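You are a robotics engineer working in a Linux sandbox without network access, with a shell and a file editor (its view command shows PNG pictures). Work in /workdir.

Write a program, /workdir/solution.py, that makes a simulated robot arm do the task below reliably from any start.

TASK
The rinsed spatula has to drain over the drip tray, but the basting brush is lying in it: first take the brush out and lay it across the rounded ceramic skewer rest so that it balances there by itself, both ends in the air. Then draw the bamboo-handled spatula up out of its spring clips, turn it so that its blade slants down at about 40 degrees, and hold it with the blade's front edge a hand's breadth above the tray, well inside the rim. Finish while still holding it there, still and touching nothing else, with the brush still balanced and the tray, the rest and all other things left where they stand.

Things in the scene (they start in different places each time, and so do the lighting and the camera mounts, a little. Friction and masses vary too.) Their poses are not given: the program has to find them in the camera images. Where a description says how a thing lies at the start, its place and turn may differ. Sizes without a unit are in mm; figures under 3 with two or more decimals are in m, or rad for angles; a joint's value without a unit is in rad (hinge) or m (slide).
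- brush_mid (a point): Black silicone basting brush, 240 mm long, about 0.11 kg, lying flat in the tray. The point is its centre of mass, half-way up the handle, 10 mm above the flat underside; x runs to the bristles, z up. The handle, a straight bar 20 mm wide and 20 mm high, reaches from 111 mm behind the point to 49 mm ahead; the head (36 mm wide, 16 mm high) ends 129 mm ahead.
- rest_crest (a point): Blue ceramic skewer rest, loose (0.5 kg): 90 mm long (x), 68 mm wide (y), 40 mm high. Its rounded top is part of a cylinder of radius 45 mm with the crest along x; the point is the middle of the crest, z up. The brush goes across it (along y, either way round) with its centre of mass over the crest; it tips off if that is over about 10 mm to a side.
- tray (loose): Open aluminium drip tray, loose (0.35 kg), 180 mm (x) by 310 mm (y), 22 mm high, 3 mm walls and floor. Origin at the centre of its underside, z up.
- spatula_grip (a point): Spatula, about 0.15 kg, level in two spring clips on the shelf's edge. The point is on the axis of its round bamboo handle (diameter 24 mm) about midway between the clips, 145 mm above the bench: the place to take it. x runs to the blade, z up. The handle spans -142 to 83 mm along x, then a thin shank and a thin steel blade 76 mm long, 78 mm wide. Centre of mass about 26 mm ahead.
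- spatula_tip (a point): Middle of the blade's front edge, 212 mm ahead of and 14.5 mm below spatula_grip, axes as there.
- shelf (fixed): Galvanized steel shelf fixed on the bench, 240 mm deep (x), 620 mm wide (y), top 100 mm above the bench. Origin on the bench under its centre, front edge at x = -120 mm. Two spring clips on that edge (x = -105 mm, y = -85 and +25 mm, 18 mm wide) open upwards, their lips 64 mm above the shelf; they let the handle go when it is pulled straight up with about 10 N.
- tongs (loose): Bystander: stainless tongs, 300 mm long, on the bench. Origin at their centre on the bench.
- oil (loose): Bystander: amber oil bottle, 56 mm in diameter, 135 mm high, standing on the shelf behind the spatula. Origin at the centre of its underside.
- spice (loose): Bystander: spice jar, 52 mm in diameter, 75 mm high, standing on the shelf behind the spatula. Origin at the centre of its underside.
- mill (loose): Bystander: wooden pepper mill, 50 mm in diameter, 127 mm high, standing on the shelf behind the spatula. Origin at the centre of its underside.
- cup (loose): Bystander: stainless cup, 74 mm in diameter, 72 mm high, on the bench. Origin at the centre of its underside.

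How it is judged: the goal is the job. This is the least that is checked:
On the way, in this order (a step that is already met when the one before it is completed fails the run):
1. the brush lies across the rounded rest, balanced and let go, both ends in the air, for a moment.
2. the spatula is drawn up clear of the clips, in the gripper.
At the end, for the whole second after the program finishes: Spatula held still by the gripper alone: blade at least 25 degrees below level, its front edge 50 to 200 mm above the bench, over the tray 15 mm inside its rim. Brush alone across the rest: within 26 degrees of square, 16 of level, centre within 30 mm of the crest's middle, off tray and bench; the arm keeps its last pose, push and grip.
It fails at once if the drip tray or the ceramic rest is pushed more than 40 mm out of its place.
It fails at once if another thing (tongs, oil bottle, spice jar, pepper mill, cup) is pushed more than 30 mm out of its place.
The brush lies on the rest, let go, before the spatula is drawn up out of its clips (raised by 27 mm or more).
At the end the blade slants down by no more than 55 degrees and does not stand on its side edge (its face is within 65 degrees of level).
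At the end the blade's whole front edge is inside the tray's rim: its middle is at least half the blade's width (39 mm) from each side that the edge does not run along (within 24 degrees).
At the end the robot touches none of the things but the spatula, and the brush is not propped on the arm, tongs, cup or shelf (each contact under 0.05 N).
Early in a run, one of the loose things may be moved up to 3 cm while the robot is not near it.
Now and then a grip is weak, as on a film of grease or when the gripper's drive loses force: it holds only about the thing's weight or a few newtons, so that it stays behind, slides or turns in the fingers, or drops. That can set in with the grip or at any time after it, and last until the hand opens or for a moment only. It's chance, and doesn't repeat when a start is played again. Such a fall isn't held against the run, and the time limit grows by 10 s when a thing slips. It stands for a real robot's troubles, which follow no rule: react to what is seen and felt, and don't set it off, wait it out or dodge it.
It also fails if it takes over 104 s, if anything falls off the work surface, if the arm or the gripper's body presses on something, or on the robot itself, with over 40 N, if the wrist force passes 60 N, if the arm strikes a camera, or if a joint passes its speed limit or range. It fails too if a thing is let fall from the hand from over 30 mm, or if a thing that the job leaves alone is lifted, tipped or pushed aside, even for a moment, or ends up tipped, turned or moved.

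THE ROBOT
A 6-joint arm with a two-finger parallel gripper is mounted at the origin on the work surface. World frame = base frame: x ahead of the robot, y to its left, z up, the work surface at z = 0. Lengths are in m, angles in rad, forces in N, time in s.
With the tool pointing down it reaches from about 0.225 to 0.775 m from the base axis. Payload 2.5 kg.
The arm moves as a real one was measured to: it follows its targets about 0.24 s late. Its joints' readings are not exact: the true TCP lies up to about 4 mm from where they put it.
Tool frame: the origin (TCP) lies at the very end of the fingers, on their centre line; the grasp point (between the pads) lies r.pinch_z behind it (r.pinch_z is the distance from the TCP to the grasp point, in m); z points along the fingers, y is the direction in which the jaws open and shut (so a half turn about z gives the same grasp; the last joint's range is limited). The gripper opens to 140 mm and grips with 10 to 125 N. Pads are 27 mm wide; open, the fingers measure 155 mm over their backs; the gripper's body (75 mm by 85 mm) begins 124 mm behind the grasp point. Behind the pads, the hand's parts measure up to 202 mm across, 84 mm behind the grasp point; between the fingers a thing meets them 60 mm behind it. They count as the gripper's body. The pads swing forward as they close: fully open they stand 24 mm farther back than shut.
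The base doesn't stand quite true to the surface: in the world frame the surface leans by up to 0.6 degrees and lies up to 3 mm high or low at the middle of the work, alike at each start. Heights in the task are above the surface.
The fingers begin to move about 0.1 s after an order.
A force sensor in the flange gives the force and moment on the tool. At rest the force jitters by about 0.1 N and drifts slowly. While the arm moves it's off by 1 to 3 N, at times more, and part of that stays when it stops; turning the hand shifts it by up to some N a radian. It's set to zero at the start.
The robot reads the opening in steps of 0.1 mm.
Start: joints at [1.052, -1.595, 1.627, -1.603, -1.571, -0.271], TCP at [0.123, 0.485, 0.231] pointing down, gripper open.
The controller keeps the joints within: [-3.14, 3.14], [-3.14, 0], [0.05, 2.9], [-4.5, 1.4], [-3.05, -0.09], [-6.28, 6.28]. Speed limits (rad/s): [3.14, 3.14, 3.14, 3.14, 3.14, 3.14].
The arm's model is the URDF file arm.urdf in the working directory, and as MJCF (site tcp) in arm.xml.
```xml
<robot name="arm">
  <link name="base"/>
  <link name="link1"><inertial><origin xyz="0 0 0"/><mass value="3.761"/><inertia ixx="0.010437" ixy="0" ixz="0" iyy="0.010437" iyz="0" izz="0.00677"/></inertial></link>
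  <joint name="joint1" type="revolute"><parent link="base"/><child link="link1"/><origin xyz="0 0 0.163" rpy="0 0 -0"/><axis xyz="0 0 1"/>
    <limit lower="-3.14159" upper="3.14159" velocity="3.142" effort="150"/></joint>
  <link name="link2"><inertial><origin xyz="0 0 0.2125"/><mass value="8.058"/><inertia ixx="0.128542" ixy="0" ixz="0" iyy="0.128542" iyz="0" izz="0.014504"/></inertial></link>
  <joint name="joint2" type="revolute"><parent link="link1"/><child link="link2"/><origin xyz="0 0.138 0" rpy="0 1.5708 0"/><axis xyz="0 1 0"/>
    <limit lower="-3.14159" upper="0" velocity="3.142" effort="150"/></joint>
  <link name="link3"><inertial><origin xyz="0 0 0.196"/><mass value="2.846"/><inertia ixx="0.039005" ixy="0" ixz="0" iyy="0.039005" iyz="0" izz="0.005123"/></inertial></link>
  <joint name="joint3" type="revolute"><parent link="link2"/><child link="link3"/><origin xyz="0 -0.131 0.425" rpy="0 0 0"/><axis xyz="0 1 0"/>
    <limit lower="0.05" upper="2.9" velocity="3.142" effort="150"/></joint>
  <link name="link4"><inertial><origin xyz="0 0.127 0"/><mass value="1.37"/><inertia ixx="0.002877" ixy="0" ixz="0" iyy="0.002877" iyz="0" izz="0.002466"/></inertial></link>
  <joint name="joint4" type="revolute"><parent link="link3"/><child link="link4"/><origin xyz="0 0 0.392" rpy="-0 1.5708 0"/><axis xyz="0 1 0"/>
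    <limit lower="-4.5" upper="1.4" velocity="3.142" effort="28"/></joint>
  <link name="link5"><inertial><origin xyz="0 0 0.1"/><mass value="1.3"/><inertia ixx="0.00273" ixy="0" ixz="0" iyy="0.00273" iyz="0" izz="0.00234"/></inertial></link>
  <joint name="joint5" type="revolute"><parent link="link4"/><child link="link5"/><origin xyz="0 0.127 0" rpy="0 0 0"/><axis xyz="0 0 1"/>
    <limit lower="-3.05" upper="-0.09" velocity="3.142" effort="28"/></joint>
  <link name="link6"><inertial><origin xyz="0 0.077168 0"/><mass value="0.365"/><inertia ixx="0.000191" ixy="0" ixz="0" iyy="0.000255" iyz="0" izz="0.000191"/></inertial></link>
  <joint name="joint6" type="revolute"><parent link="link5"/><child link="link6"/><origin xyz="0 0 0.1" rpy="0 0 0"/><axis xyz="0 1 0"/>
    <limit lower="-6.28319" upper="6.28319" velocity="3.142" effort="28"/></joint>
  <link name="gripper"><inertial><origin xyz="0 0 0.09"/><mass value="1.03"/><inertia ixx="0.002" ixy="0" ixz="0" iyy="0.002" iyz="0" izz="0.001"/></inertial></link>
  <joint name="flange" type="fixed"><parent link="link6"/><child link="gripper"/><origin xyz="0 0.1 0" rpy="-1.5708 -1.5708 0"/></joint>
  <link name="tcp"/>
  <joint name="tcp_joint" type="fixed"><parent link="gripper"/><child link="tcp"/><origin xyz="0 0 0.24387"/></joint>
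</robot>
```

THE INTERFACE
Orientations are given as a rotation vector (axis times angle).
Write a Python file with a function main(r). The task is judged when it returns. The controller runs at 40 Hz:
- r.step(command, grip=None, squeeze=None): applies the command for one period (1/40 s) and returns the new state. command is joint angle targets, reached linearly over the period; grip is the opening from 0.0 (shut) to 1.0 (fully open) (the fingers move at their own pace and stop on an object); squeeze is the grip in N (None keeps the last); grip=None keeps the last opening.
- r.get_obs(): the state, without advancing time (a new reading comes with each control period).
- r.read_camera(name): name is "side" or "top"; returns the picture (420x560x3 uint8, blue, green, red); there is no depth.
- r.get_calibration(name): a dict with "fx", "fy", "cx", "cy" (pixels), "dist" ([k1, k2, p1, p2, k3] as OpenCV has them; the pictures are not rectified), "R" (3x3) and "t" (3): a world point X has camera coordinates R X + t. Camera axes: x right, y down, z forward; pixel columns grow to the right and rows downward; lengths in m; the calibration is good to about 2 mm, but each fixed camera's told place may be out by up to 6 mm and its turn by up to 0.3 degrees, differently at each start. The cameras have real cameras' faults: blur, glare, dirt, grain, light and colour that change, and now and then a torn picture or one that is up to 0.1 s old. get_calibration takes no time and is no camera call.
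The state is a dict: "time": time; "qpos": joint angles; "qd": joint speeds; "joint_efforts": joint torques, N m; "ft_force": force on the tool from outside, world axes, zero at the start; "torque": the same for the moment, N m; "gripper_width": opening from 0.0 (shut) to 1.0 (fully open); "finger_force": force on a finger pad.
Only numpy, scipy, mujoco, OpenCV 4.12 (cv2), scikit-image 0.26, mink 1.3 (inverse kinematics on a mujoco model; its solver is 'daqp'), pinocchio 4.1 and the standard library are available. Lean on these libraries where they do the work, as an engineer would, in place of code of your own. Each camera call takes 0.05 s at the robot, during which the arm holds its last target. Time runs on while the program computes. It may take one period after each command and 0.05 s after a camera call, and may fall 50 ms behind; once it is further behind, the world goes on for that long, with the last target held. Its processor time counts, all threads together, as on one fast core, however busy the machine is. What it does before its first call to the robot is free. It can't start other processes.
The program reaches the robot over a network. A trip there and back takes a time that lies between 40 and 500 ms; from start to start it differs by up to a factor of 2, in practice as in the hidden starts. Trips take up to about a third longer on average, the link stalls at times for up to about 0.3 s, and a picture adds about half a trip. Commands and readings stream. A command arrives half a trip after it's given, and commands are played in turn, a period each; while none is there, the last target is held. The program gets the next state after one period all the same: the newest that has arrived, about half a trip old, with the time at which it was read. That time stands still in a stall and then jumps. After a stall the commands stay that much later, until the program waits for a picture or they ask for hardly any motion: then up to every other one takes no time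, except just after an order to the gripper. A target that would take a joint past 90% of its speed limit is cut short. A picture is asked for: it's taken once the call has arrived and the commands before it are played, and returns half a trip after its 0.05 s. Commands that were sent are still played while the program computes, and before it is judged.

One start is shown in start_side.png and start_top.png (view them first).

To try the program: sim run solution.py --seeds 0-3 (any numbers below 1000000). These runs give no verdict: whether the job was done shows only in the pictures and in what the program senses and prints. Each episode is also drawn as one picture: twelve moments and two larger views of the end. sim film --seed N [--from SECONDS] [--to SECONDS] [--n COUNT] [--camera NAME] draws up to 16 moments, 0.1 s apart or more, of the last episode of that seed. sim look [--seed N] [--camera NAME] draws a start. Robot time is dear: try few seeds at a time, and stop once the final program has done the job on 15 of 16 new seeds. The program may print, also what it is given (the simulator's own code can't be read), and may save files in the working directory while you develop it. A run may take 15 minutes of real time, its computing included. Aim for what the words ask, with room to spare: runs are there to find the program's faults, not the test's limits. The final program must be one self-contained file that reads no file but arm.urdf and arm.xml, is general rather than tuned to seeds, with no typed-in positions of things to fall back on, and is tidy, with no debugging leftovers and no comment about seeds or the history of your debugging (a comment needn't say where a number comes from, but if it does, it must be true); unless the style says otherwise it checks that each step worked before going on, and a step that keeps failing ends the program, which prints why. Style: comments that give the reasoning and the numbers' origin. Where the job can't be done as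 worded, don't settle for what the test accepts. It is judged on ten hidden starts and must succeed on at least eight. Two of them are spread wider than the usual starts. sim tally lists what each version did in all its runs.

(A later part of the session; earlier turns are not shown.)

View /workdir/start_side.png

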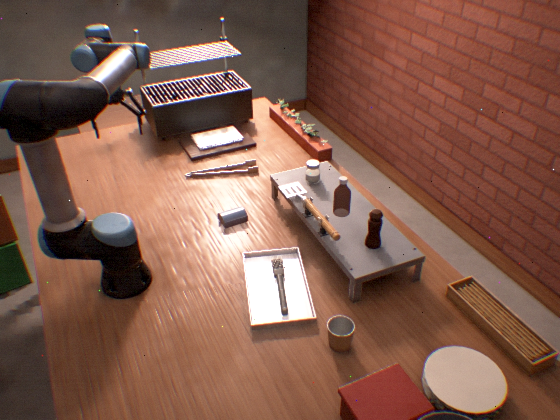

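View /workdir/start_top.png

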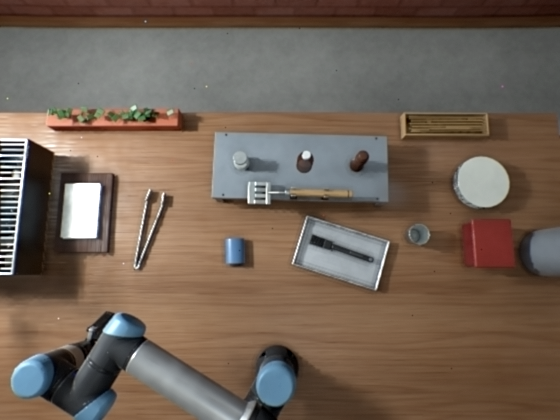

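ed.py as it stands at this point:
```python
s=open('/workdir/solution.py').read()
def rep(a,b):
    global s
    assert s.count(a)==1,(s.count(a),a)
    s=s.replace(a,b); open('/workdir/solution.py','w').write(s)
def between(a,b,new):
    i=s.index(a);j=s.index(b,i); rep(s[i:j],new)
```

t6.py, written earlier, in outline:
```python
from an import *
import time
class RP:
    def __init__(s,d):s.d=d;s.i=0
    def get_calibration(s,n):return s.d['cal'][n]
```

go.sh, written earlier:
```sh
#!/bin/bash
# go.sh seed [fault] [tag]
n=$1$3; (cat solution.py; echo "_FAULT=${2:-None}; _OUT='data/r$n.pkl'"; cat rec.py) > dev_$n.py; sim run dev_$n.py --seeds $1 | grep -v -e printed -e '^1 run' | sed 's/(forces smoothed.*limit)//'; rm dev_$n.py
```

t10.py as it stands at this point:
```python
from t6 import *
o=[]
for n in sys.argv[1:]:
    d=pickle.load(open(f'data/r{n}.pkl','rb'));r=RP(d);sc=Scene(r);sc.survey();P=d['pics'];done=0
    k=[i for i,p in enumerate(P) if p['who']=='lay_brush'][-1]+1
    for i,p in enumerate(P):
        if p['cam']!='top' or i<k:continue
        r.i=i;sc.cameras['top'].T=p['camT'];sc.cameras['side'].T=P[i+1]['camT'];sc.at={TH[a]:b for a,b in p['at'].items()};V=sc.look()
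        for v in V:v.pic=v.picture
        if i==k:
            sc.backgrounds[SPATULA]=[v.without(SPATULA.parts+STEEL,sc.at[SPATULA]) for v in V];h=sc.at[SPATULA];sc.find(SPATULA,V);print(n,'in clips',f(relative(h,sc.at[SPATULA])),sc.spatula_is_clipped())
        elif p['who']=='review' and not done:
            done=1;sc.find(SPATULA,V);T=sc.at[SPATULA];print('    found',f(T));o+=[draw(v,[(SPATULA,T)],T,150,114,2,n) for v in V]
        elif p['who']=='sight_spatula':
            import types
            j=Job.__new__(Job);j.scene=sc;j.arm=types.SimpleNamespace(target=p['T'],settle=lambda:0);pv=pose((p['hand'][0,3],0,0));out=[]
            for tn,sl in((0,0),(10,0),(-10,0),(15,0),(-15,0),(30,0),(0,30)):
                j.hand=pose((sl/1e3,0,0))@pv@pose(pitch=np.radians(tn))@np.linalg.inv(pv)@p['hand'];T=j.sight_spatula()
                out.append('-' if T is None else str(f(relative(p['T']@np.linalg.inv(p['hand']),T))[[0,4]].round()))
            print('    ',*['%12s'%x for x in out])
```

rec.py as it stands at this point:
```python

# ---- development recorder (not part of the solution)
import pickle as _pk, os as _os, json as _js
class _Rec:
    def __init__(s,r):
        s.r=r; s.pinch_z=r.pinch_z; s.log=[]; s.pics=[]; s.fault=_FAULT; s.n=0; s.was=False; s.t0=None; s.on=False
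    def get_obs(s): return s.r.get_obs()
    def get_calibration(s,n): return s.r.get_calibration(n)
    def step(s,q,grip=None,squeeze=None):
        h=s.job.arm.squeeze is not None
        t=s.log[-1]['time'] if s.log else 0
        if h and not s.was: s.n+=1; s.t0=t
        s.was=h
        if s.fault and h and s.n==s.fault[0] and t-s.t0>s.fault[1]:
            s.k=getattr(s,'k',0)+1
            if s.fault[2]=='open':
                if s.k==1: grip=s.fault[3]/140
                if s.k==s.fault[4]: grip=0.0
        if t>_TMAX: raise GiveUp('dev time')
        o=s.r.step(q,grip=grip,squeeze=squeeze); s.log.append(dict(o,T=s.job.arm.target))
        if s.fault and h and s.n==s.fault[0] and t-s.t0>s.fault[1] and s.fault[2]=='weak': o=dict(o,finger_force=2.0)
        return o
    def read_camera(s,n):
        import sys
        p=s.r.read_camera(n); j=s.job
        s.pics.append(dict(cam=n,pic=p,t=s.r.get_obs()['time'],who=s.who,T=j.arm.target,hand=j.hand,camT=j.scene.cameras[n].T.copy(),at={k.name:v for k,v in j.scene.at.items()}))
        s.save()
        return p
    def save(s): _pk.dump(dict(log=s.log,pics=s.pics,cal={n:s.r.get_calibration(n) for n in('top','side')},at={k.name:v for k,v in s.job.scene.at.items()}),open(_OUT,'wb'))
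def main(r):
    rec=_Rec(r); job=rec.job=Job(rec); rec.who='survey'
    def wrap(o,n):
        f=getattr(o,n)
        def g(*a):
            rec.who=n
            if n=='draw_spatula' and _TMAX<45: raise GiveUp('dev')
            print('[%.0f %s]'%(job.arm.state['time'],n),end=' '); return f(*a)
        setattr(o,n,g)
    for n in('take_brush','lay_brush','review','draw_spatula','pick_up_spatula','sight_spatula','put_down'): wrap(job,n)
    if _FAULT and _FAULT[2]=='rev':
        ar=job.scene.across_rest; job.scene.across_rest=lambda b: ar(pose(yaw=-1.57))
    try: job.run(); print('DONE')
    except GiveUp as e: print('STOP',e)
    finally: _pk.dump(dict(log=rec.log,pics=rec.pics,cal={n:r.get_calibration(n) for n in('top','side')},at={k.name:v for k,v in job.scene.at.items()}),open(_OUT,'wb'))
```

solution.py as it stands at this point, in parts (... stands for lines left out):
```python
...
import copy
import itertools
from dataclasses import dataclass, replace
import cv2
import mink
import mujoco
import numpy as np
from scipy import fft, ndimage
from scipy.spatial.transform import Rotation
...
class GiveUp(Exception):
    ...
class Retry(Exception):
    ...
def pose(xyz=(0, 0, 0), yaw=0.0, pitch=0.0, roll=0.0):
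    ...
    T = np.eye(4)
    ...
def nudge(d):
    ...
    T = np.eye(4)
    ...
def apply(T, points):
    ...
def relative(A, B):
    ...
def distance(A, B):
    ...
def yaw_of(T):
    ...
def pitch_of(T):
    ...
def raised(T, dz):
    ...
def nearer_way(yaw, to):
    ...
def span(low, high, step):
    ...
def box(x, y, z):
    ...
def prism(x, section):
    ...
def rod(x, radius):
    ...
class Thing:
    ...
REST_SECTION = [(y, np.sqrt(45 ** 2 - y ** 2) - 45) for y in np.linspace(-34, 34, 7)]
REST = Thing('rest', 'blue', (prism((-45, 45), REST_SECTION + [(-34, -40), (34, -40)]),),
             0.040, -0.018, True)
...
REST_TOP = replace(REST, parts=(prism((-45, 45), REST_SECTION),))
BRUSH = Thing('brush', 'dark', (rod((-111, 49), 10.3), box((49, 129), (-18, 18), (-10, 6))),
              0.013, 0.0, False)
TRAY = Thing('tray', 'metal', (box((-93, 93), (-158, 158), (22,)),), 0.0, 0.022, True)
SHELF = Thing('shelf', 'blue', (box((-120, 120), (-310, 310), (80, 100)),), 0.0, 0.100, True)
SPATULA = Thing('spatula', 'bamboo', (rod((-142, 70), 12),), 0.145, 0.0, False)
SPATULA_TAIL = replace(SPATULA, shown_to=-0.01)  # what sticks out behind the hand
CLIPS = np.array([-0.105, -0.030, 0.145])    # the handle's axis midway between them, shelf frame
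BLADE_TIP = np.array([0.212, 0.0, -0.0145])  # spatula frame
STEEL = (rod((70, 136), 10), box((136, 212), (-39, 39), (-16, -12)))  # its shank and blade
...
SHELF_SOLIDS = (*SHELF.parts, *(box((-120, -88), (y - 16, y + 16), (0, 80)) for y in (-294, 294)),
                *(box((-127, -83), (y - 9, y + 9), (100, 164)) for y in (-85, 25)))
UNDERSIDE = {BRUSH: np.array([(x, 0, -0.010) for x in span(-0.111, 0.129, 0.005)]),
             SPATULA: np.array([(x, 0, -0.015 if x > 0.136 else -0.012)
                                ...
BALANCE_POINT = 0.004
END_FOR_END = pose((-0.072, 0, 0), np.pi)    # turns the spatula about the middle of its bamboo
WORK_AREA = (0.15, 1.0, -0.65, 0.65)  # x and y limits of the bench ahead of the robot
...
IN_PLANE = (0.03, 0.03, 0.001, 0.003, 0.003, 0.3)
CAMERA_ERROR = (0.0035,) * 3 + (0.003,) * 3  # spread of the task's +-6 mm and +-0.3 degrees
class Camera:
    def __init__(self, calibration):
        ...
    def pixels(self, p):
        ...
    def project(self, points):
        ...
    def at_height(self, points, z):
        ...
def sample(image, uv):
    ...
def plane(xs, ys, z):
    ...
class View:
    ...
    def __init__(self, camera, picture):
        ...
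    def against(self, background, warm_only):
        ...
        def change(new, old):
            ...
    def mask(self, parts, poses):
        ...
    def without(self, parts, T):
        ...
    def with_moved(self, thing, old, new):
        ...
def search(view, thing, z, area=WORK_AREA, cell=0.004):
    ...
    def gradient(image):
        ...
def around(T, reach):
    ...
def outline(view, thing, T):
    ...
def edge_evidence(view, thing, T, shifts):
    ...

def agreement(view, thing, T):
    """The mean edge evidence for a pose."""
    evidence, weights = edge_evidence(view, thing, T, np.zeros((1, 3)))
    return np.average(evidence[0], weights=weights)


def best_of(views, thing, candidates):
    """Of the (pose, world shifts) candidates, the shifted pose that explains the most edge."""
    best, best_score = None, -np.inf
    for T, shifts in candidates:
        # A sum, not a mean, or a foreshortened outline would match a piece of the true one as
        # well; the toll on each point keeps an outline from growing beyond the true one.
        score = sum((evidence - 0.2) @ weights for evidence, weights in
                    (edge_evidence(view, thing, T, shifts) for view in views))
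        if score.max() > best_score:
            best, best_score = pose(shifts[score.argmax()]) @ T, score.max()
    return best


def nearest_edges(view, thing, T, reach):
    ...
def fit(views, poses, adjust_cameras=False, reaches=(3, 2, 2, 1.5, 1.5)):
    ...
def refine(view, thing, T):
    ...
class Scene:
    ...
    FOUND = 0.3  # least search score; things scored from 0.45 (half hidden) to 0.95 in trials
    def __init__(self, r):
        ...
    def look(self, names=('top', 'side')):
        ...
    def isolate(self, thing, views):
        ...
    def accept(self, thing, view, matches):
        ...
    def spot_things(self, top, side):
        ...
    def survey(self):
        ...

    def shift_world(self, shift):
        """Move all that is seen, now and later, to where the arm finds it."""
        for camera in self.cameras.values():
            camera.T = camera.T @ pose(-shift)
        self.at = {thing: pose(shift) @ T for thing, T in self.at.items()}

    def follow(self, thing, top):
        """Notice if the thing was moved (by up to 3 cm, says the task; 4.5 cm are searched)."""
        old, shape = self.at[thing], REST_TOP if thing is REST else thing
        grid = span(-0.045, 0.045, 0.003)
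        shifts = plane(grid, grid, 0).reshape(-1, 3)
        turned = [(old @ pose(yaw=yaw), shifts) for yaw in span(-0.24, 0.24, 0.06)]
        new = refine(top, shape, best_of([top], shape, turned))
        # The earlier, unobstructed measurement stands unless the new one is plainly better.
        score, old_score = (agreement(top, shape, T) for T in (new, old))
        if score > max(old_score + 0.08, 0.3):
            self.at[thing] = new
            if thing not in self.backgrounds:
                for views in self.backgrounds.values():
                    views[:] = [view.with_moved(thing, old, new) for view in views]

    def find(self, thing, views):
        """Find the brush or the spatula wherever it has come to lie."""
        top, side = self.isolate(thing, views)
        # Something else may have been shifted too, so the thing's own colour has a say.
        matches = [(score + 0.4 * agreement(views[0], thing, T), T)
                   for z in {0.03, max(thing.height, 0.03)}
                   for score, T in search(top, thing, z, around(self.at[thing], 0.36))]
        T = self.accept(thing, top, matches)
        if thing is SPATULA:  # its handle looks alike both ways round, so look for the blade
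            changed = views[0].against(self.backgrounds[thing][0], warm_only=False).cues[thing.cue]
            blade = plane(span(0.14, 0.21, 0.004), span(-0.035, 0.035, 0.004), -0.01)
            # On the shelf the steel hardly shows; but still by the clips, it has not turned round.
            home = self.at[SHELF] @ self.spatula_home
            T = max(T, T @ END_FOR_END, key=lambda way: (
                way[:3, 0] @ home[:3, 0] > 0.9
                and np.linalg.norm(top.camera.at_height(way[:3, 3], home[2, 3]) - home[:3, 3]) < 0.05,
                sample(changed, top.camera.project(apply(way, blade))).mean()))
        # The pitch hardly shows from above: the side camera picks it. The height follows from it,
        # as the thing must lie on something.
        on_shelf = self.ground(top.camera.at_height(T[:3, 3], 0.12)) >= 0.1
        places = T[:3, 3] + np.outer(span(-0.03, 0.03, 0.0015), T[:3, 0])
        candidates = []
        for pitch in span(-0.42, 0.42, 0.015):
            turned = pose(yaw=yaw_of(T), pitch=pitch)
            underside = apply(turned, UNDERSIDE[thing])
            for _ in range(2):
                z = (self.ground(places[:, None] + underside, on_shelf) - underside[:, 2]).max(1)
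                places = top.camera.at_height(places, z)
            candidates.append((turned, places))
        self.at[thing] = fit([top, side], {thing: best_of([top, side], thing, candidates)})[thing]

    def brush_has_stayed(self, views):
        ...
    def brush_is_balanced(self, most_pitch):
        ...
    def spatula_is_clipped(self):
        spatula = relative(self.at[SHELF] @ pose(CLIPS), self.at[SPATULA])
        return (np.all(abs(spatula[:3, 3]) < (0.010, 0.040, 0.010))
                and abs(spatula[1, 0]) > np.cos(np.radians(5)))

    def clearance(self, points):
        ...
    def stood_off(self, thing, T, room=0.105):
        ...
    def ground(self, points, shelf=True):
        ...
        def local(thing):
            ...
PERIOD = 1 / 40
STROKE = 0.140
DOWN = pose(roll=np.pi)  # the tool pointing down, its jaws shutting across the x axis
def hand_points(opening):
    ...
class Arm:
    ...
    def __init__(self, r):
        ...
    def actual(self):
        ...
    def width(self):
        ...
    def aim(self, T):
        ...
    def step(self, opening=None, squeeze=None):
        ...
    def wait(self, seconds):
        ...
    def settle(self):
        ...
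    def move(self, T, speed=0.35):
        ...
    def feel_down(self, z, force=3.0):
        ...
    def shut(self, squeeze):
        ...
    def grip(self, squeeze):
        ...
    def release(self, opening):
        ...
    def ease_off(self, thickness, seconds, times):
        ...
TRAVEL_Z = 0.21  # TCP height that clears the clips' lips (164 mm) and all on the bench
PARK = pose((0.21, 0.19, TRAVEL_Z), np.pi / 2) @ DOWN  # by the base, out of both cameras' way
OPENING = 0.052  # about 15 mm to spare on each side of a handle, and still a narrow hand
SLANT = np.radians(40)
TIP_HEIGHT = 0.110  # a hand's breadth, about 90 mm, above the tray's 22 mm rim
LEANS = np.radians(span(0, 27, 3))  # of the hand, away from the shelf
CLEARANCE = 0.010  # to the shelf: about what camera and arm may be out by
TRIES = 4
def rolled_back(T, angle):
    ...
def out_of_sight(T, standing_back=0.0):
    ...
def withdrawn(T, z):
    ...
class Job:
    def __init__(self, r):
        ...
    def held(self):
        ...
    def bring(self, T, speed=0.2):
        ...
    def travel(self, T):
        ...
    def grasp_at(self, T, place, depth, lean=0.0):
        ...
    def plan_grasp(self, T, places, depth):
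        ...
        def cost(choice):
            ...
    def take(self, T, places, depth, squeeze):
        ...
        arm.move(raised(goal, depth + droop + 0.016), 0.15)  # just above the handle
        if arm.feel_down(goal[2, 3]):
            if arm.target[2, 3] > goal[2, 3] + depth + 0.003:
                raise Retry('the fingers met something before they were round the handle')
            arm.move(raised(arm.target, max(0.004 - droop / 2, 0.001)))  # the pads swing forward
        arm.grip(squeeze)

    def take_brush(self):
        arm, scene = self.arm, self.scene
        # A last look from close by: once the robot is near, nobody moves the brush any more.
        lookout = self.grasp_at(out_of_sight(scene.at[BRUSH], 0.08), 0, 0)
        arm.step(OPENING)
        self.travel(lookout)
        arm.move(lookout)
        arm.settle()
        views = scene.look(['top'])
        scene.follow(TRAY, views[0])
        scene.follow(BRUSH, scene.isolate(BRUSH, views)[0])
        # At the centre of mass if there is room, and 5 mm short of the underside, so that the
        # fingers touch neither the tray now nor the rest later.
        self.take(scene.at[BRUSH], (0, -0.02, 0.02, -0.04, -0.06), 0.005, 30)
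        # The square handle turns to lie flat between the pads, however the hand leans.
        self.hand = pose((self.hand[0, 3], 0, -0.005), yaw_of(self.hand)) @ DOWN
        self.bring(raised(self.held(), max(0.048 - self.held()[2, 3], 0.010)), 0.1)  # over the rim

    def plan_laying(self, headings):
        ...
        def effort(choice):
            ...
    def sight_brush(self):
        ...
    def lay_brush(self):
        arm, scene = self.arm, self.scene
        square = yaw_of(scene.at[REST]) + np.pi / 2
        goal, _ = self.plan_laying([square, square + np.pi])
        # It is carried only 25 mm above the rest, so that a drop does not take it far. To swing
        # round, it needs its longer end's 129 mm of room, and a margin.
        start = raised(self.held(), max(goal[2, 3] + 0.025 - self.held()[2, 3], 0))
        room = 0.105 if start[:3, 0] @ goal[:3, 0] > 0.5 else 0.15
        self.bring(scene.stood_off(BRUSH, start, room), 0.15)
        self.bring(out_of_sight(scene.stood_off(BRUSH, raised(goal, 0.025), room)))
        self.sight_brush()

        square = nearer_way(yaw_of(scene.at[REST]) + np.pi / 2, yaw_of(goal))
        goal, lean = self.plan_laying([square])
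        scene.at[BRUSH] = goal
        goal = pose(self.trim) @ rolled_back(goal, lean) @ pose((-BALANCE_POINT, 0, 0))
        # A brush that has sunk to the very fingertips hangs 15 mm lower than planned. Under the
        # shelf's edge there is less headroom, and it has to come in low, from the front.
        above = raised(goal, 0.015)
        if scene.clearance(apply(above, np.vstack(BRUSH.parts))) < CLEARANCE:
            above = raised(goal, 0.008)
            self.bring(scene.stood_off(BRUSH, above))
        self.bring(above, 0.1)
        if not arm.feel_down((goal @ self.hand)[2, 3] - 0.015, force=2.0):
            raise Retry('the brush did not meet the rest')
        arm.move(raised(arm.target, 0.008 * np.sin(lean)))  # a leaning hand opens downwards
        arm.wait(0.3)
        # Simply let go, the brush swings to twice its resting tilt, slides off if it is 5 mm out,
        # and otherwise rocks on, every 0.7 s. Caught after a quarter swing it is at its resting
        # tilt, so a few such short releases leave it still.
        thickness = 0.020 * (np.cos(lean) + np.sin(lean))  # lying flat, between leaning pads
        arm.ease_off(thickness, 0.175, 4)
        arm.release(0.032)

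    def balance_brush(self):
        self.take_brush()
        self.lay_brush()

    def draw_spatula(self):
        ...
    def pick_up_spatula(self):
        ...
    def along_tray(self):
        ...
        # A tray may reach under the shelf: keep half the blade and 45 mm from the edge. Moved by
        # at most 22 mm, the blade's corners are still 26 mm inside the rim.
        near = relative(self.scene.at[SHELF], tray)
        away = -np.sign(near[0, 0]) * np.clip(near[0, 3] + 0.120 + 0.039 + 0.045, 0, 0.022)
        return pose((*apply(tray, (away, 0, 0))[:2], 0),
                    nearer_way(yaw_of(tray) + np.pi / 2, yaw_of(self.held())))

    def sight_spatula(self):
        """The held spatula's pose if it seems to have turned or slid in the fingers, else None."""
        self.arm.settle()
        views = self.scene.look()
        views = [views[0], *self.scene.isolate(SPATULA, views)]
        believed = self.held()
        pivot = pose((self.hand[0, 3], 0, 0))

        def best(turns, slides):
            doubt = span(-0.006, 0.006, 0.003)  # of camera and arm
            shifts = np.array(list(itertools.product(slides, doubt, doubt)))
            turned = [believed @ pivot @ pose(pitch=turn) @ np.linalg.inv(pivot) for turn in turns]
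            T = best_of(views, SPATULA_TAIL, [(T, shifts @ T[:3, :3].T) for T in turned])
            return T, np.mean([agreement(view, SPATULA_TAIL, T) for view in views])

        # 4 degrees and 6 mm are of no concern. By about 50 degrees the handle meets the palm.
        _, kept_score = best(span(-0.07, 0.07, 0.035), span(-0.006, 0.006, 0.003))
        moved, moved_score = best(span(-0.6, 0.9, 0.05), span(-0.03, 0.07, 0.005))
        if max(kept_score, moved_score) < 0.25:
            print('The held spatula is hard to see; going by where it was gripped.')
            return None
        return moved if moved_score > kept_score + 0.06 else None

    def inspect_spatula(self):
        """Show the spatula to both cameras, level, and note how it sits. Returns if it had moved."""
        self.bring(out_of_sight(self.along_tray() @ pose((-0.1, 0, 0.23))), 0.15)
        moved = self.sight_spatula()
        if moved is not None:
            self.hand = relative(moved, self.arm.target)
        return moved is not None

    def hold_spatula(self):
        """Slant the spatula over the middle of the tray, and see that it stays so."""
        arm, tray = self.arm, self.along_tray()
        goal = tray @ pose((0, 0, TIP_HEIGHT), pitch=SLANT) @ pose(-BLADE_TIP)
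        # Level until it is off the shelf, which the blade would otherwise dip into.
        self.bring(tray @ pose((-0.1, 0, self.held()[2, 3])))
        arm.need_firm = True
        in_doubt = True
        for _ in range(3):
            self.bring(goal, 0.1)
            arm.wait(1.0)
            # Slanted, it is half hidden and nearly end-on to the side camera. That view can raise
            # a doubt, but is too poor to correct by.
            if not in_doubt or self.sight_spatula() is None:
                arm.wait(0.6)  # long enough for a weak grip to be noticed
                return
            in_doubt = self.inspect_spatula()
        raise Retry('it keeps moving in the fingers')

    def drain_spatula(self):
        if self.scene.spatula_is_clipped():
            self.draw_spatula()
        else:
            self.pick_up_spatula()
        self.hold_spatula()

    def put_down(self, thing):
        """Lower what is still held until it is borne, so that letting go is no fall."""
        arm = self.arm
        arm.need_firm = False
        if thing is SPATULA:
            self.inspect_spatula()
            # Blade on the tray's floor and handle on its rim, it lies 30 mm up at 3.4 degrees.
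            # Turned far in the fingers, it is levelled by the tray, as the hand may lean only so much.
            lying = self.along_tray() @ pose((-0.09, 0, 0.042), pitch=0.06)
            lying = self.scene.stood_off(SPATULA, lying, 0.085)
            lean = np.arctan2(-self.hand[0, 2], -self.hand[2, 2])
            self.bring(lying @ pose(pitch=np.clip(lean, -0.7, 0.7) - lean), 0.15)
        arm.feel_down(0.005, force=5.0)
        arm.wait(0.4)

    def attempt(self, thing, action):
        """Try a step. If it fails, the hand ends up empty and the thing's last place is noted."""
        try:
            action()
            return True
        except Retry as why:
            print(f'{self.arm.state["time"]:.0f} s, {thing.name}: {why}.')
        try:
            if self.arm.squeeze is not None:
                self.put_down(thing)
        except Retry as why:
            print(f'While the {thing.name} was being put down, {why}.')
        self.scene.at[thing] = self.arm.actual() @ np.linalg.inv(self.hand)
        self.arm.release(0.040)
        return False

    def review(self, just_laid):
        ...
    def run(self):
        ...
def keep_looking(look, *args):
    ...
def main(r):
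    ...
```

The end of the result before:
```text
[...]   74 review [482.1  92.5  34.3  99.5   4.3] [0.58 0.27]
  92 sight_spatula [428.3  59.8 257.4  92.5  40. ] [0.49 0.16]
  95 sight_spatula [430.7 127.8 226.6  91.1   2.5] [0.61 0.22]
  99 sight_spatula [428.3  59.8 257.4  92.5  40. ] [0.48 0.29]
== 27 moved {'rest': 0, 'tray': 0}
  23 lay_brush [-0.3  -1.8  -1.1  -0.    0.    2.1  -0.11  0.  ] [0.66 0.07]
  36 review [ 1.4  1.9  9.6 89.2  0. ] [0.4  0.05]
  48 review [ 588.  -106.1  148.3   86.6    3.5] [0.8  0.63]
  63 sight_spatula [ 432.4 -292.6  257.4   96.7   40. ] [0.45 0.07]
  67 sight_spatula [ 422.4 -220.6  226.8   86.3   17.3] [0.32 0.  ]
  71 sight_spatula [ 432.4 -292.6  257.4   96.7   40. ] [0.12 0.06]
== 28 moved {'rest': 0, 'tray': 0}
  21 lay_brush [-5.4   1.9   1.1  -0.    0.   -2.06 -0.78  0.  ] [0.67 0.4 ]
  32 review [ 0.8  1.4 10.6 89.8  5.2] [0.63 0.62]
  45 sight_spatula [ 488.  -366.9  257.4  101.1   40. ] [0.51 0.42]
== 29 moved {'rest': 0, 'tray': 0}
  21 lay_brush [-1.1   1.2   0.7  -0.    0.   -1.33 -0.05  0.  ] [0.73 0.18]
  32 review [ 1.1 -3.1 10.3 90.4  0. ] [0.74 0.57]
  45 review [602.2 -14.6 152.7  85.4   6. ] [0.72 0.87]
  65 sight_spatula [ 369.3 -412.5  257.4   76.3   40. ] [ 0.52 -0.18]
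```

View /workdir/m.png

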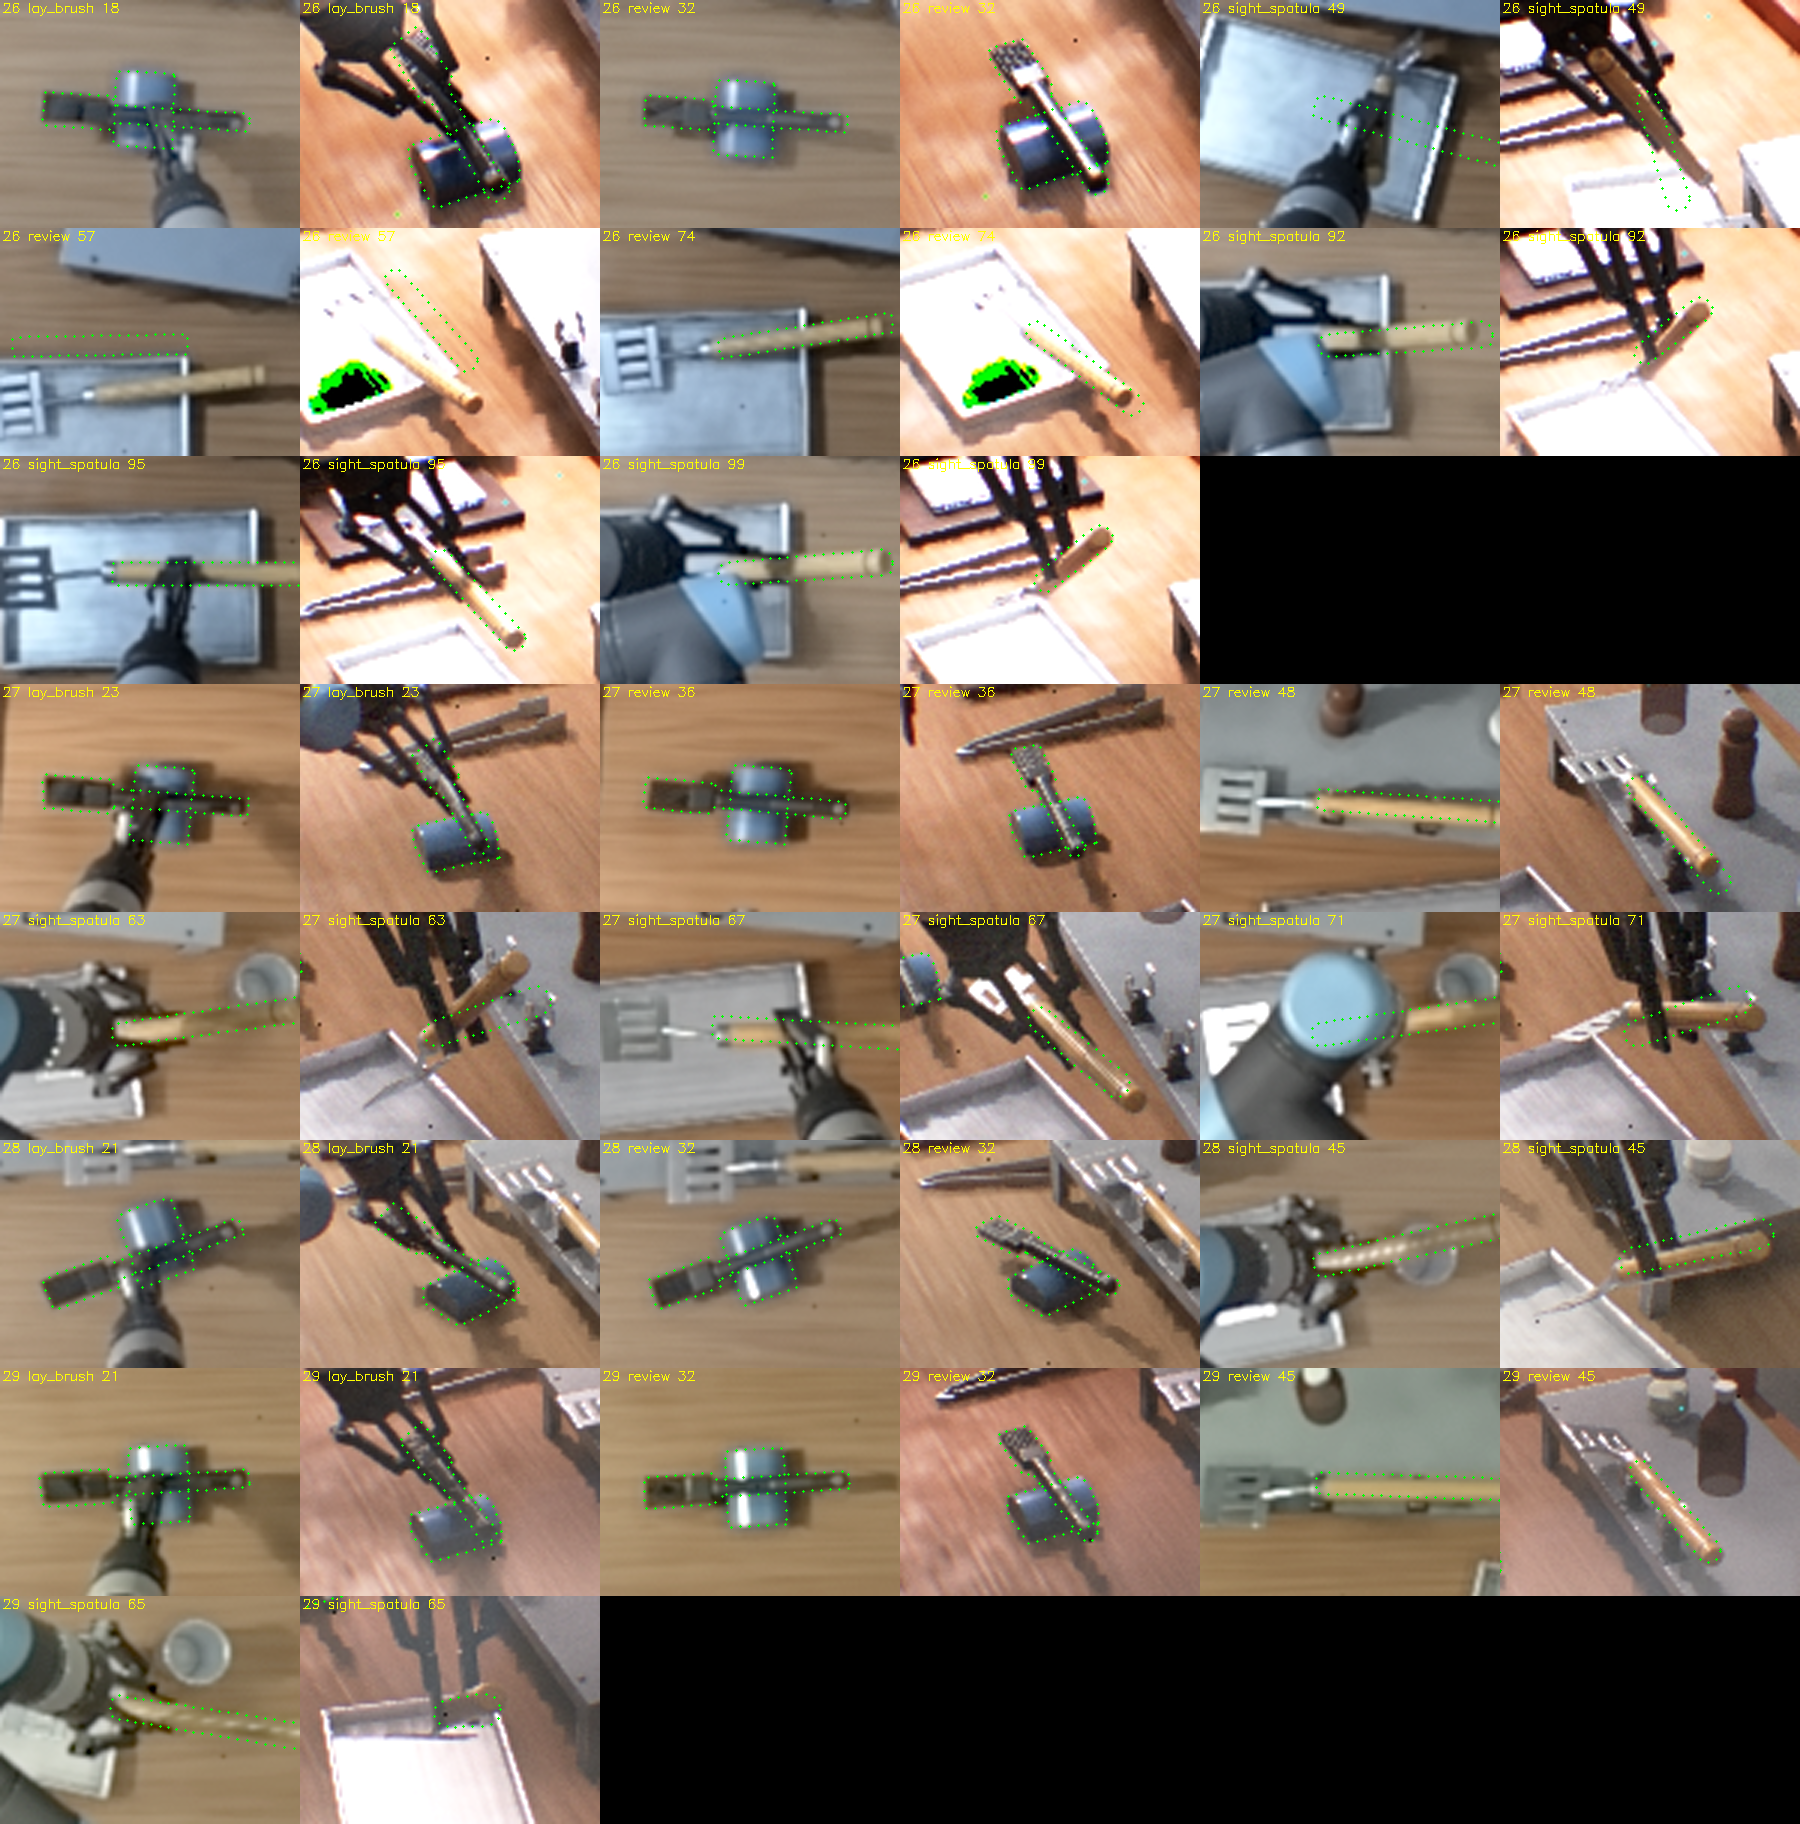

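```bash
cd /workdir; python3 - <<'E'
from ed import *
rep("            candidates.append((turned, places))\n","""            # The spatula may also be perched on the clips' lips or tipped up on its blade's side.
            perches = span(0, 0.028 if thing is SPATULA else 0, 0.004)
            candidates.append((turned, np.vstack([top.camera.at_height(places, z + perch)
                                                  for perch in perches])))
""")
rep("(0.010, 0.040, 0.010)","(0.010, 0.040, 0.007)")
between("    def sight_spatula","    def hold_spatula",'''    def sight_spatula(self, shape):
        """The held spatula's pose if it seems to have turned or slid in the fingers, else None."""
        self.arm.settle()
        views = self.scene.look()
        views = [views[0], *self.scene.isolate(SPATULA, views)]
        believed = self.held()
        pivot = pose((self.hand[0, 3], 0, 0))

        def best(turns, slides, rises):
            sideways = (-0.004, 0, 0.004)  # the jaws centre it, but camera and arm err a little
            shifts = np.array(list(itertools.product(slides, sideways, rises)))
            turned = [believed @ pivot @ pose(pitch=turn) @ np.linalg.inv(pivot) for turn in turns]
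            T = best_of(views, shape, [(T, shifts @ T[:3, :3].T) for T in turned])
            return T, np.mean([agreement(view, shape, T) for view in views])

        # 6 degrees and 12 mm are of no concern: the slant has 15 degrees to spare either way.
        little = span(-0.012, 0.012, 0.003)
        _, kept_score = best(span(-0.1, 0.1, 0.025), little, little)
        moved, moved_score = best(span(-0.6, 1.2, 0.05), span(-0.03, 0.072, 0.006),
                                  span(-0.020, 0.028, 0.004))
        if max(kept_score, moved_score) < 0.25:
            print('The held spatula is hard to see; going by where it was gripped.')
            return None
        return moved if moved_score > kept_score + 0.05 else None

    def inspect_spatula(self):
        """Show the spatula to both cameras, level, and note how it sits. Returns if it had moved."""
        self.bring(out_of_sight(self.along_tray() @ pose((-0.1, 0, 0.23))), 0.15)
        moved = self.sight_spatula(SPATULA)
        if moved is not None:
            self.hand = relative(moved, self.arm.target)
        return moved is not None

''')
rep("self.sight_spatula() is None","self.sight_spatula(SPATULA_TAIL) is None")
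between("    def put_down","    def attempt",'''    def put_down(self, thing):
        """Lower what is still held until it is borne, so that letting go is no fall."""
        arm, scene = self.arm, self.scene
        arm.need_firm = False
        if thing is SPATULA:
            # It may hang at any angle. On a quarter circle about a spot in the tray, with the
            # 0.19 m from hand to tip as radius, the tip lands on that spot and is not pushed on.
            # The lightest grip lets it pivot. Its handle will stick out over the tray's end, so
            # it goes to the side of the tray that is clear of the brush.
            brush = apply(scene.at[BRUSH], UNDERSIDE[BRUSH])
            lanes = [scene.stood_off(SPATULA, self.along_tray() @ pose((-0.08, y, 0)), 0.085)
                     for y in (0, -0.03, 0.03)]
            lane = max(lanes, key=lambda T: min(
                np.linalg.norm(brush - apply(T, (-0.16, 0, 0.04)), axis=1).min(), 0.05))
            arm.step(0.0, 10)
            for angle in np.radians([90, 65, 40, 14]):
                grip = lane @ pose((0.19 * (1 - np.cos(angle)), 0, 0.01 + 0.19 * np.sin(angle)))
                arm.move(self.grasp_at(grip, 0, arm.r.pinch_z), 0.2)
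        arm.feel_down(0.005, force=4.0)
        arm.wait(0.4)

''')
t=open('t10.py').read().replace("j.sight_spatula()","j.sight_spatula(SPATULA if abs(p['T'][2,1])>.1 else SPATULA_TAIL)").replace("[[0,4]]","[[0,2,4]]").replace("%12s","%16s").replace("(10,0),(-10,0),","");open('t10.py','w').write(t)
t=open('rec.py').read().replace("if s.k==1: grip","if s.k<s.fault[4]: grip");open('rec.py','w').write(t)
E
time python3 t10.py 9 11 15 20 21 54 60 90 23 25 26 27 28 29
```

```text
9 in clips [ 1.5 -0.5  0.7  0.2  0.9] True
                    -                - [  6.  23. -14.] [  3.  18. -10.] [  8.  18. -12.]
11 in clips [-2.6 -0.4  1.7  0.3  1.7] True
                    -                -    [ 4.  9. -8.] [  4.  16. -10.]    [ 4. 11. -9.]
15 in clips [-1.3 -0.8  1.7 -0.1  1.7] True
                    -    [11. 15. -4.]    [10. 18. -5.]    [12. 16. -4.]    [11. 12. -3.]
20 in clips [2.1 0.4 0.5 0.1 0. ] True
                    -                - [ -0.  22. -14.]    [-1. 10. -7.] [ -4.  20. -12.]
21 in clips [-1.9 -1.4  0.6  0.5 -1.7] True
                    -    [12. -5. -4.]    [ 4. 13. -8.]    [ 5. 12. -7.]    [ 4. 15. -9.]
54 in clips [ 0.4 -0.8 -0.7 -0.3  0. ] True
                    -    [ 3. 17. -9.]    [ 4. 12. -8.]    [ 5. 11. -7.]    [ 6.  3. -3.]
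60 in clips [ 0.4 -0.   0.7 -0.4  0.9] True
                    -    [ 6.  3. -1.]    [ 6. -1.  1.]    [ 7.  3. -1.]    [ 6. -0.  0.]
90 in clips [-0.6  0.1  0.6 -0.5  0.8] True
                    -    [36.  8. -4.] [  5. -32.  72.]    [37.  4. -1.] [  2. -30.  69.]
23 in clips [-2.5 -2.3 -1.2 -0.1 -0. ] True
    found [ 499.4 -212.2   39.6   92.6   -0.8]
                    - [ 18. -17.   2.] [ 18. -13.   1.] [ 18. -15.   2.] [ 18. -12.   0.]
25 in clips [ 1.   0.4  1.2 -0.2  0.9] True
                    - [ 12. -17.   2.]    [12. -6. -2.] [ 12. -21.   4.]    [12. -4. -3.]
26 in clips [-1.6  1.7  2.6 -1.2  2.6] True
The held spatula is hard to see; going by where it was gripped.
The held spatula is hard to see; going by where it was gripped.
     [ 41. -31.  69.]                - [  6. -18.  84.]                - [ 29. -23.  69.]
    found [476.2  34.4  39.9   1.5   1.7]
     [ 31.  26. -12.]    [33. 22. -9.] [ 31.  25. -11.] [ 30.  29. -13.] [ 31.  26. -12.]
                    -    [11. -8.  5.]    [11. -7.  6.] [ 12. -10.   4.]    [11. -7.  6.]
                    - [  0.  27. -12.]    [ 4. 15. -8.]    [ 4. 15. -7.] [ 36.  28. -14.]
27 in clips [-0.7 -4.9 14.6 -1.8 -6. ] False
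    found [ 588.  -106.1  148.3   86.6    3.5]
        [12.  0. 14.]    [ 7.  3. 14.]                -    [ 8. -1. 16.]    [ 6.  2. 14.]
                    -    [ 9. 11. 14.]                -    [ 5. 12. 13.]    [ 8. 13. 12.]
                    -                - [-19.   4.  -8.] [-17. -13.  -1.]                -
28 in clips [-0.  -2.9 -1.5 -0.1 -0. ] True
                    - [ 12. -17.   2.] [ 12. -13.   1.] [ 13. -13.   2.] [ 12. -12.   0.]
29 in clips [-4.3 -1.9  0.1  0.4 -0.9] True
    found [601.3 -14.  154.5  86.3   4.3]
                    -    [-1. 18. -4.]    [-2. 25. -5.] [ -2. -16.  10.]    [-3. 26. -6.]

real	0m55.743s
user	0m56.029s
sys	0m0.207s
```

```bash
cd /workdir; python3 - <<'E'
from ed import *
rep("        self.at[thing] = fit([top, side], {thing: best_of([top, side], thing, candidates)})[thing]",
"""        judges = views if on_shelf else [top, side]  # against plain steel its own colour is best
        self.at[thing] = fit(judges, {thing: best_of(judges, thing, candidates)})[thing]""")
E
sed -i "s/elif p\['who'\]=='sight_spatula'/elif 0/; /^o+=/d" t10.py; python3 t10.py 9 11 15 20 21 54 60 90 23 25 26 27 28 29; cat > t11.py <<'E'
from t6 import *
rng=np.random.default_rng(0)
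for n in sys.argv[1:]:
    d=pickle.load(open(f'data/r{n}.pkl','rb'));r=RP(d);sc=Scene(r);sc.survey();P=d['pics'];A=dict(sc.at);bg=list(sc.backgrounds[BRUSH]);out=[]
    for who,th in(('take_brush',REST),('lay_brush',REST),('take_brush',BRUSH),('take_brush',TRAY)):
        r.i=[i for i,p in enumerate(P) if p['who']==who][0];V=sc.look(['top']);e=[]
        for dd in((0,0),(0,.005),(0,-.008),(.02,.02)):
            sc.at=dict(A);sc.backgrounds[BRUSH]=list(bg);sc.at[th]=A[th]@pose((*dd,0));sc.follow(th,sc.isolate(BRUSH,V)[0] if th is BRUSH else V[0]);x=relative(A[th],sc.at[th])[:2,3]*1e3;e.append('%4.0f'%(x[1] if th is REST else np.hypot(*x)))
        if th is REST:e.append('(%3.0f)'%x[0])
        out.append(''.join(e))
    print('%3s'%n,*out,sep=' |')
E
python3 t11.py 0b 4 13b 9 11 15 20 21 54 60 90 22 23 24 25 26 27 28 29
```

```text
9 in clips [ 1.7  0.4  1.  -0.   0.9] True
11 in clips [-1.   1.1  7.1  1.1 -2.6] False
15 in clips [-1.  -0.8  1.7 -0.5  1.7] True
20 in clips [-0.8 -0.   1.6  0.7 -1.7] True
21 in clips [ 0.1  0.9  3.6  1.1 -3.4] True
54 in clips [-0.  -0.1 -0.6 -0.  -0. ] True
60 in clips [-1.1 -0.2  0.4 -0.4  0.8] True
90 in clips [-1.  -0.   0.5 -0.6  0.8] True
23 in clips [ 0.5  1.2  2.8  1.  -2.6] True
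    found [ 499.4 -212.2   39.6   92.6   -0.8]
25 in clips [ 0.1  0.5  2.1 -0.5  1.7] True
26 in clips [ 0.1  1.7  5.8  0.5 -1.7] True
    found [476.2  34.4  39.9   1.5   1.7]
27 in clips [ 0.7  3.2 14.2  1.  -6. ] False
    found [ 583.9 -104.2  148.6   86.2    2.6]
28 in clips [-0.1 -0.3 -0.3 -0.1  0. ] True
29 in clips [ 0.2  0.   0.1  0.  -0. ] True
    found [597.5 -23.3 155.1  86.7   6. ]
 0b |   0   5  -8  -0(  0) |   0   5  -8  -1(  1) |   0   1   1   1 |   0   5   2   2
  4 |   0   5  -8   0(  0) |   0   5   1   1(  1) |   0   0   1   1 |   0   0   0   0
13b |   0   5  -8  -0( -0) |   0   5   0   0(  0) |   0   0   0   0 |   0   5   1   1
  9 |  -0   5  -0   0(  0) |  -0   5   0   0(  1) |   0  10  11  10 |   0   1   1   1
 11 |   0   5  -0  -0( -0) |   0   5  -1  -0(  1) |   5   5   6   5 |   0   5   1   1
 15 |   0   5  -8  -0(  0) |   0   5  -8  -1(  0) |   0   5   1   1 |   0   0   0   0
 20 |   0   5  -8   0( -0) |   0   5  -8   0(  1) |   0   2   2   2 |   0   1   1   1
 21 |  -0   5   0   0(  1) |  -0   5   0   0(  1) |   0   1   1  18 |   0   2   2   2
 54 |   0   5   0   0(  0) |   0   5   1   1( -0) |   0   2   2   2 |   0   5   1   2
 60 |   0   5  -8  -0( -1) |   0   5  -8  -0(  0) |   0   1   1   1 |   0   5   2   2
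 90 |   0   5  -8  -1( -1) |   0   5  -8  -7(  2) |   0   2   1   1 |   0   5   0   0
 22 |   0   5  -8  -0(  0) |   0   5  -8  -2( -0) |   0   1   1   1 |   0   5   1   1
 23 |  -0   5  -8   0(  0) |  -0   5  -8  -6( -1) |   0   2   2   2 |   0   5   1   1
 24 |   0   5  -8  -0( -0) |   0   5  -8  -1( -1) |   0   0   1   1 |   0   5   1   1
 25 |  -0   5  -8   0(  0) |  -0   5   0   0(  0) |   0   1   1   1 |   0   0   0   0
 26 |   0   5  -8  -0( -0) |   0   5  -8  -1( -1) |   0   3   3   4 |   0   5   0   1
 27 |   0   5  -8  -0( -0) |   0   5   1   1(  1) |   0   0   0   0 |   0   1   1   1
 28 |   0   5  -8  -0(  0) |   0   5  -8  -1( -0) |   0   1  13  13 |   0   0   0   0
 29 |   0   5  -8  -0( -0) |   0   5  -8  -1(  0) |   0   1   1   1 |   0   0   0   0
```

```bash
cd /workdir; python3 - <<'E'
from ed import *
between("    def follow(self","    def find(self",'''    def follow(self, thing, *tops):
        """Notice if the thing was moved (by up to 3 cm, says the task; 4.5 cm are searched)."""
        old, shape = self.at[thing], REST_TOP if thing is REST else thing
        grid = span(-0.045, 0.045, 0.003)
        shifts = plane(grid, grid, 0).reshape(-1, 3)
        rough = best_of(tops, shape, [(old @ pose(yaw=yaw), shifts) for yaw in span(-0.24, 0.24, 0.06)])
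        far, near = (fit(tops, {shape: T})[shape] for T in (rough, old))
        far_score, near_score = (mean_agreement(tops, shape, T) for T in (far, near))
        # The first, unobstructed measurement stands unless another place is plainly better, or
        # a clear view shows a shift well beyond the fit's scatter of 1 mm.
        if far_score > max(near_score + 0.08, 0.3):
            self.at[thing] = far
        elif near_score > 0.7 and distance(near, old) > 0.0025:
            self.at[thing] = near
        else:
            return
        if thing not in self.backgrounds:
            for views in self.backgrounds.values():
                views[:] = [view.with_moved(thing, old, self.at[thing]) for view in views]

''')
rep("def best_of(",'''def mean_agreement(views, thing, T):
    return np.mean([agreement(view, thing, T) for view in views])


def best_of(''')
rep("np.mean([agreement(view, shape, T) for view in views])","mean_agreement(views, shape, T)")
rep("        square = yaw_of(scene.at[REST]) + np.pi / 2\n        goal, _","        scene.follow(REST, *scene.look(['top']))\n        square = yaw_of(scene.at[REST]) + np.pi / 2\n        goal, _")
rep("scene.follow(BRUSH, scene.isolate(BRUSH, views)[0])","scene.follow(BRUSH, *views, *scene.isolate(BRUSH, views))")
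rep("""best_of(judges, thing, candidates)})[thing]
""","""best_of(judges, thing, candidates)})[thing]
        if thing is SPATULA and on_shelf:  # most likely, it never left its clips
            if mean_agreement(views, thing, home) > mean_agreement(views, thing, self.at[thing]) - 0.1:
                self.at[thing] = home
""")
E
sed -i "s/sc.follow(th,sc.isolate(BRUSH,V)\[0\] if th is BRUSH else V\[0\])/sc.follow(th,*(V+sc.isolate(BRUSH,V) if th is BRUSH else V))/" t11.py; python3 t11.py 0b 4 9 11 15 21 90 23 28;python3 t10.py 11 26 27 29; ./go.sh 26 "(2,4.0,'open',23.9,999)"; python3 an.py 26
```

View /workdir/m.png

```text
 0b |   0  -0  -0  -0(  1) |   0   5  -8  20( 20) |   0   0   0   0 |   0   2   1   4
  4 |   0   0   0   0(  0) |   0   5  -8  20( 20) |   0   0   1   0 |   0   0   0   0
  9 |  -0   0  -0   1(  1) |  -0   5  -8   0(  1) |   0   5   8  11 |   0   1   1   1
 11 |   0  -0  -0   0(  1) |   0   5  -8  20( 20) |   5   5   5   5 |   0   5   8  28
 15 |   0  -0  -0  -0(  0) |   0  -1  -2  -1(  0) |   0   5   8   0 |   0   5   8   0
 21 |  -0   0   0  20( 20) |  -0   0   0  20( 20) |   0   5   8  19 |   0   2   2   2
 90 |   0  -1  -1  -1( -0) |   0   5  -8  20( 20) |   0   0   0   0 |   0   5   8   0
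 23 |  -0   0   0   0(  0) |  -0   5  -8  20( 20) |   0   1   1   1 |   0   1   1   2
 28 |   0  -0  -0  -0(  0) |   0   5  -8  20( 20) |   0   0   0   0 |   0   0   0   1
11 in clips [-2.  -0.7  0.1  0.5 -0. ] True
26 in clips [ 0. -0.  0.  0. -0.] True
    found [476.2  34.4  39.9   1.5   1.7]
27 in clips [ 0.  0. -0. -0.  0.] True
    found [ 583.9 -104.2  148.6   86.2    2.6]
29 in clips [-0.  0.  0.  0. -0.] True
    found [597.5 -23.3 155.1  86.7   6. ]
seed 26: ran (90.14 s, 3.34 s of it while the program computed)
  peaks : {'wrist_N': 18.48, 'joint_speed': 0.42}
    [0 take_brush] [14 lay_brush] [28 review] [32 draw_spatula] 45 s, spatula: the grip lost its force.
    [45 put_down] [60 review] [62 pick_up_spatula] [81 sight_spatula] [83 sight_spatula] DONE
seed 26 drawn, picture: /workdir/pics/film_53_26.png
== 26 moved {'rest': 0, 'tray': 0}
  15 lay_brush [ 0. -0.  0. -0.  0.  0.  0.  0.] [ 0.36 -0.04]
  19 lay_brush [-0.8   6.2   3.6  -0.    0.   -7.15  0.34  0.  ] [0.67 0.15]
  32 review [ 0.1 -2.2 10.5 89.5  6.9] [0.63 0.44]
  63 review [488.6 144.7  40.   74.7   0.9] [0.64 0.28]
  81 sight_spatula [453.3  35.9 257.4  76.2  40. ] [ 0.23 -0.08]
  85 sight_spatula [465.9  87.5 230.   76.2  -0. ] [0.46 0.  ]
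```

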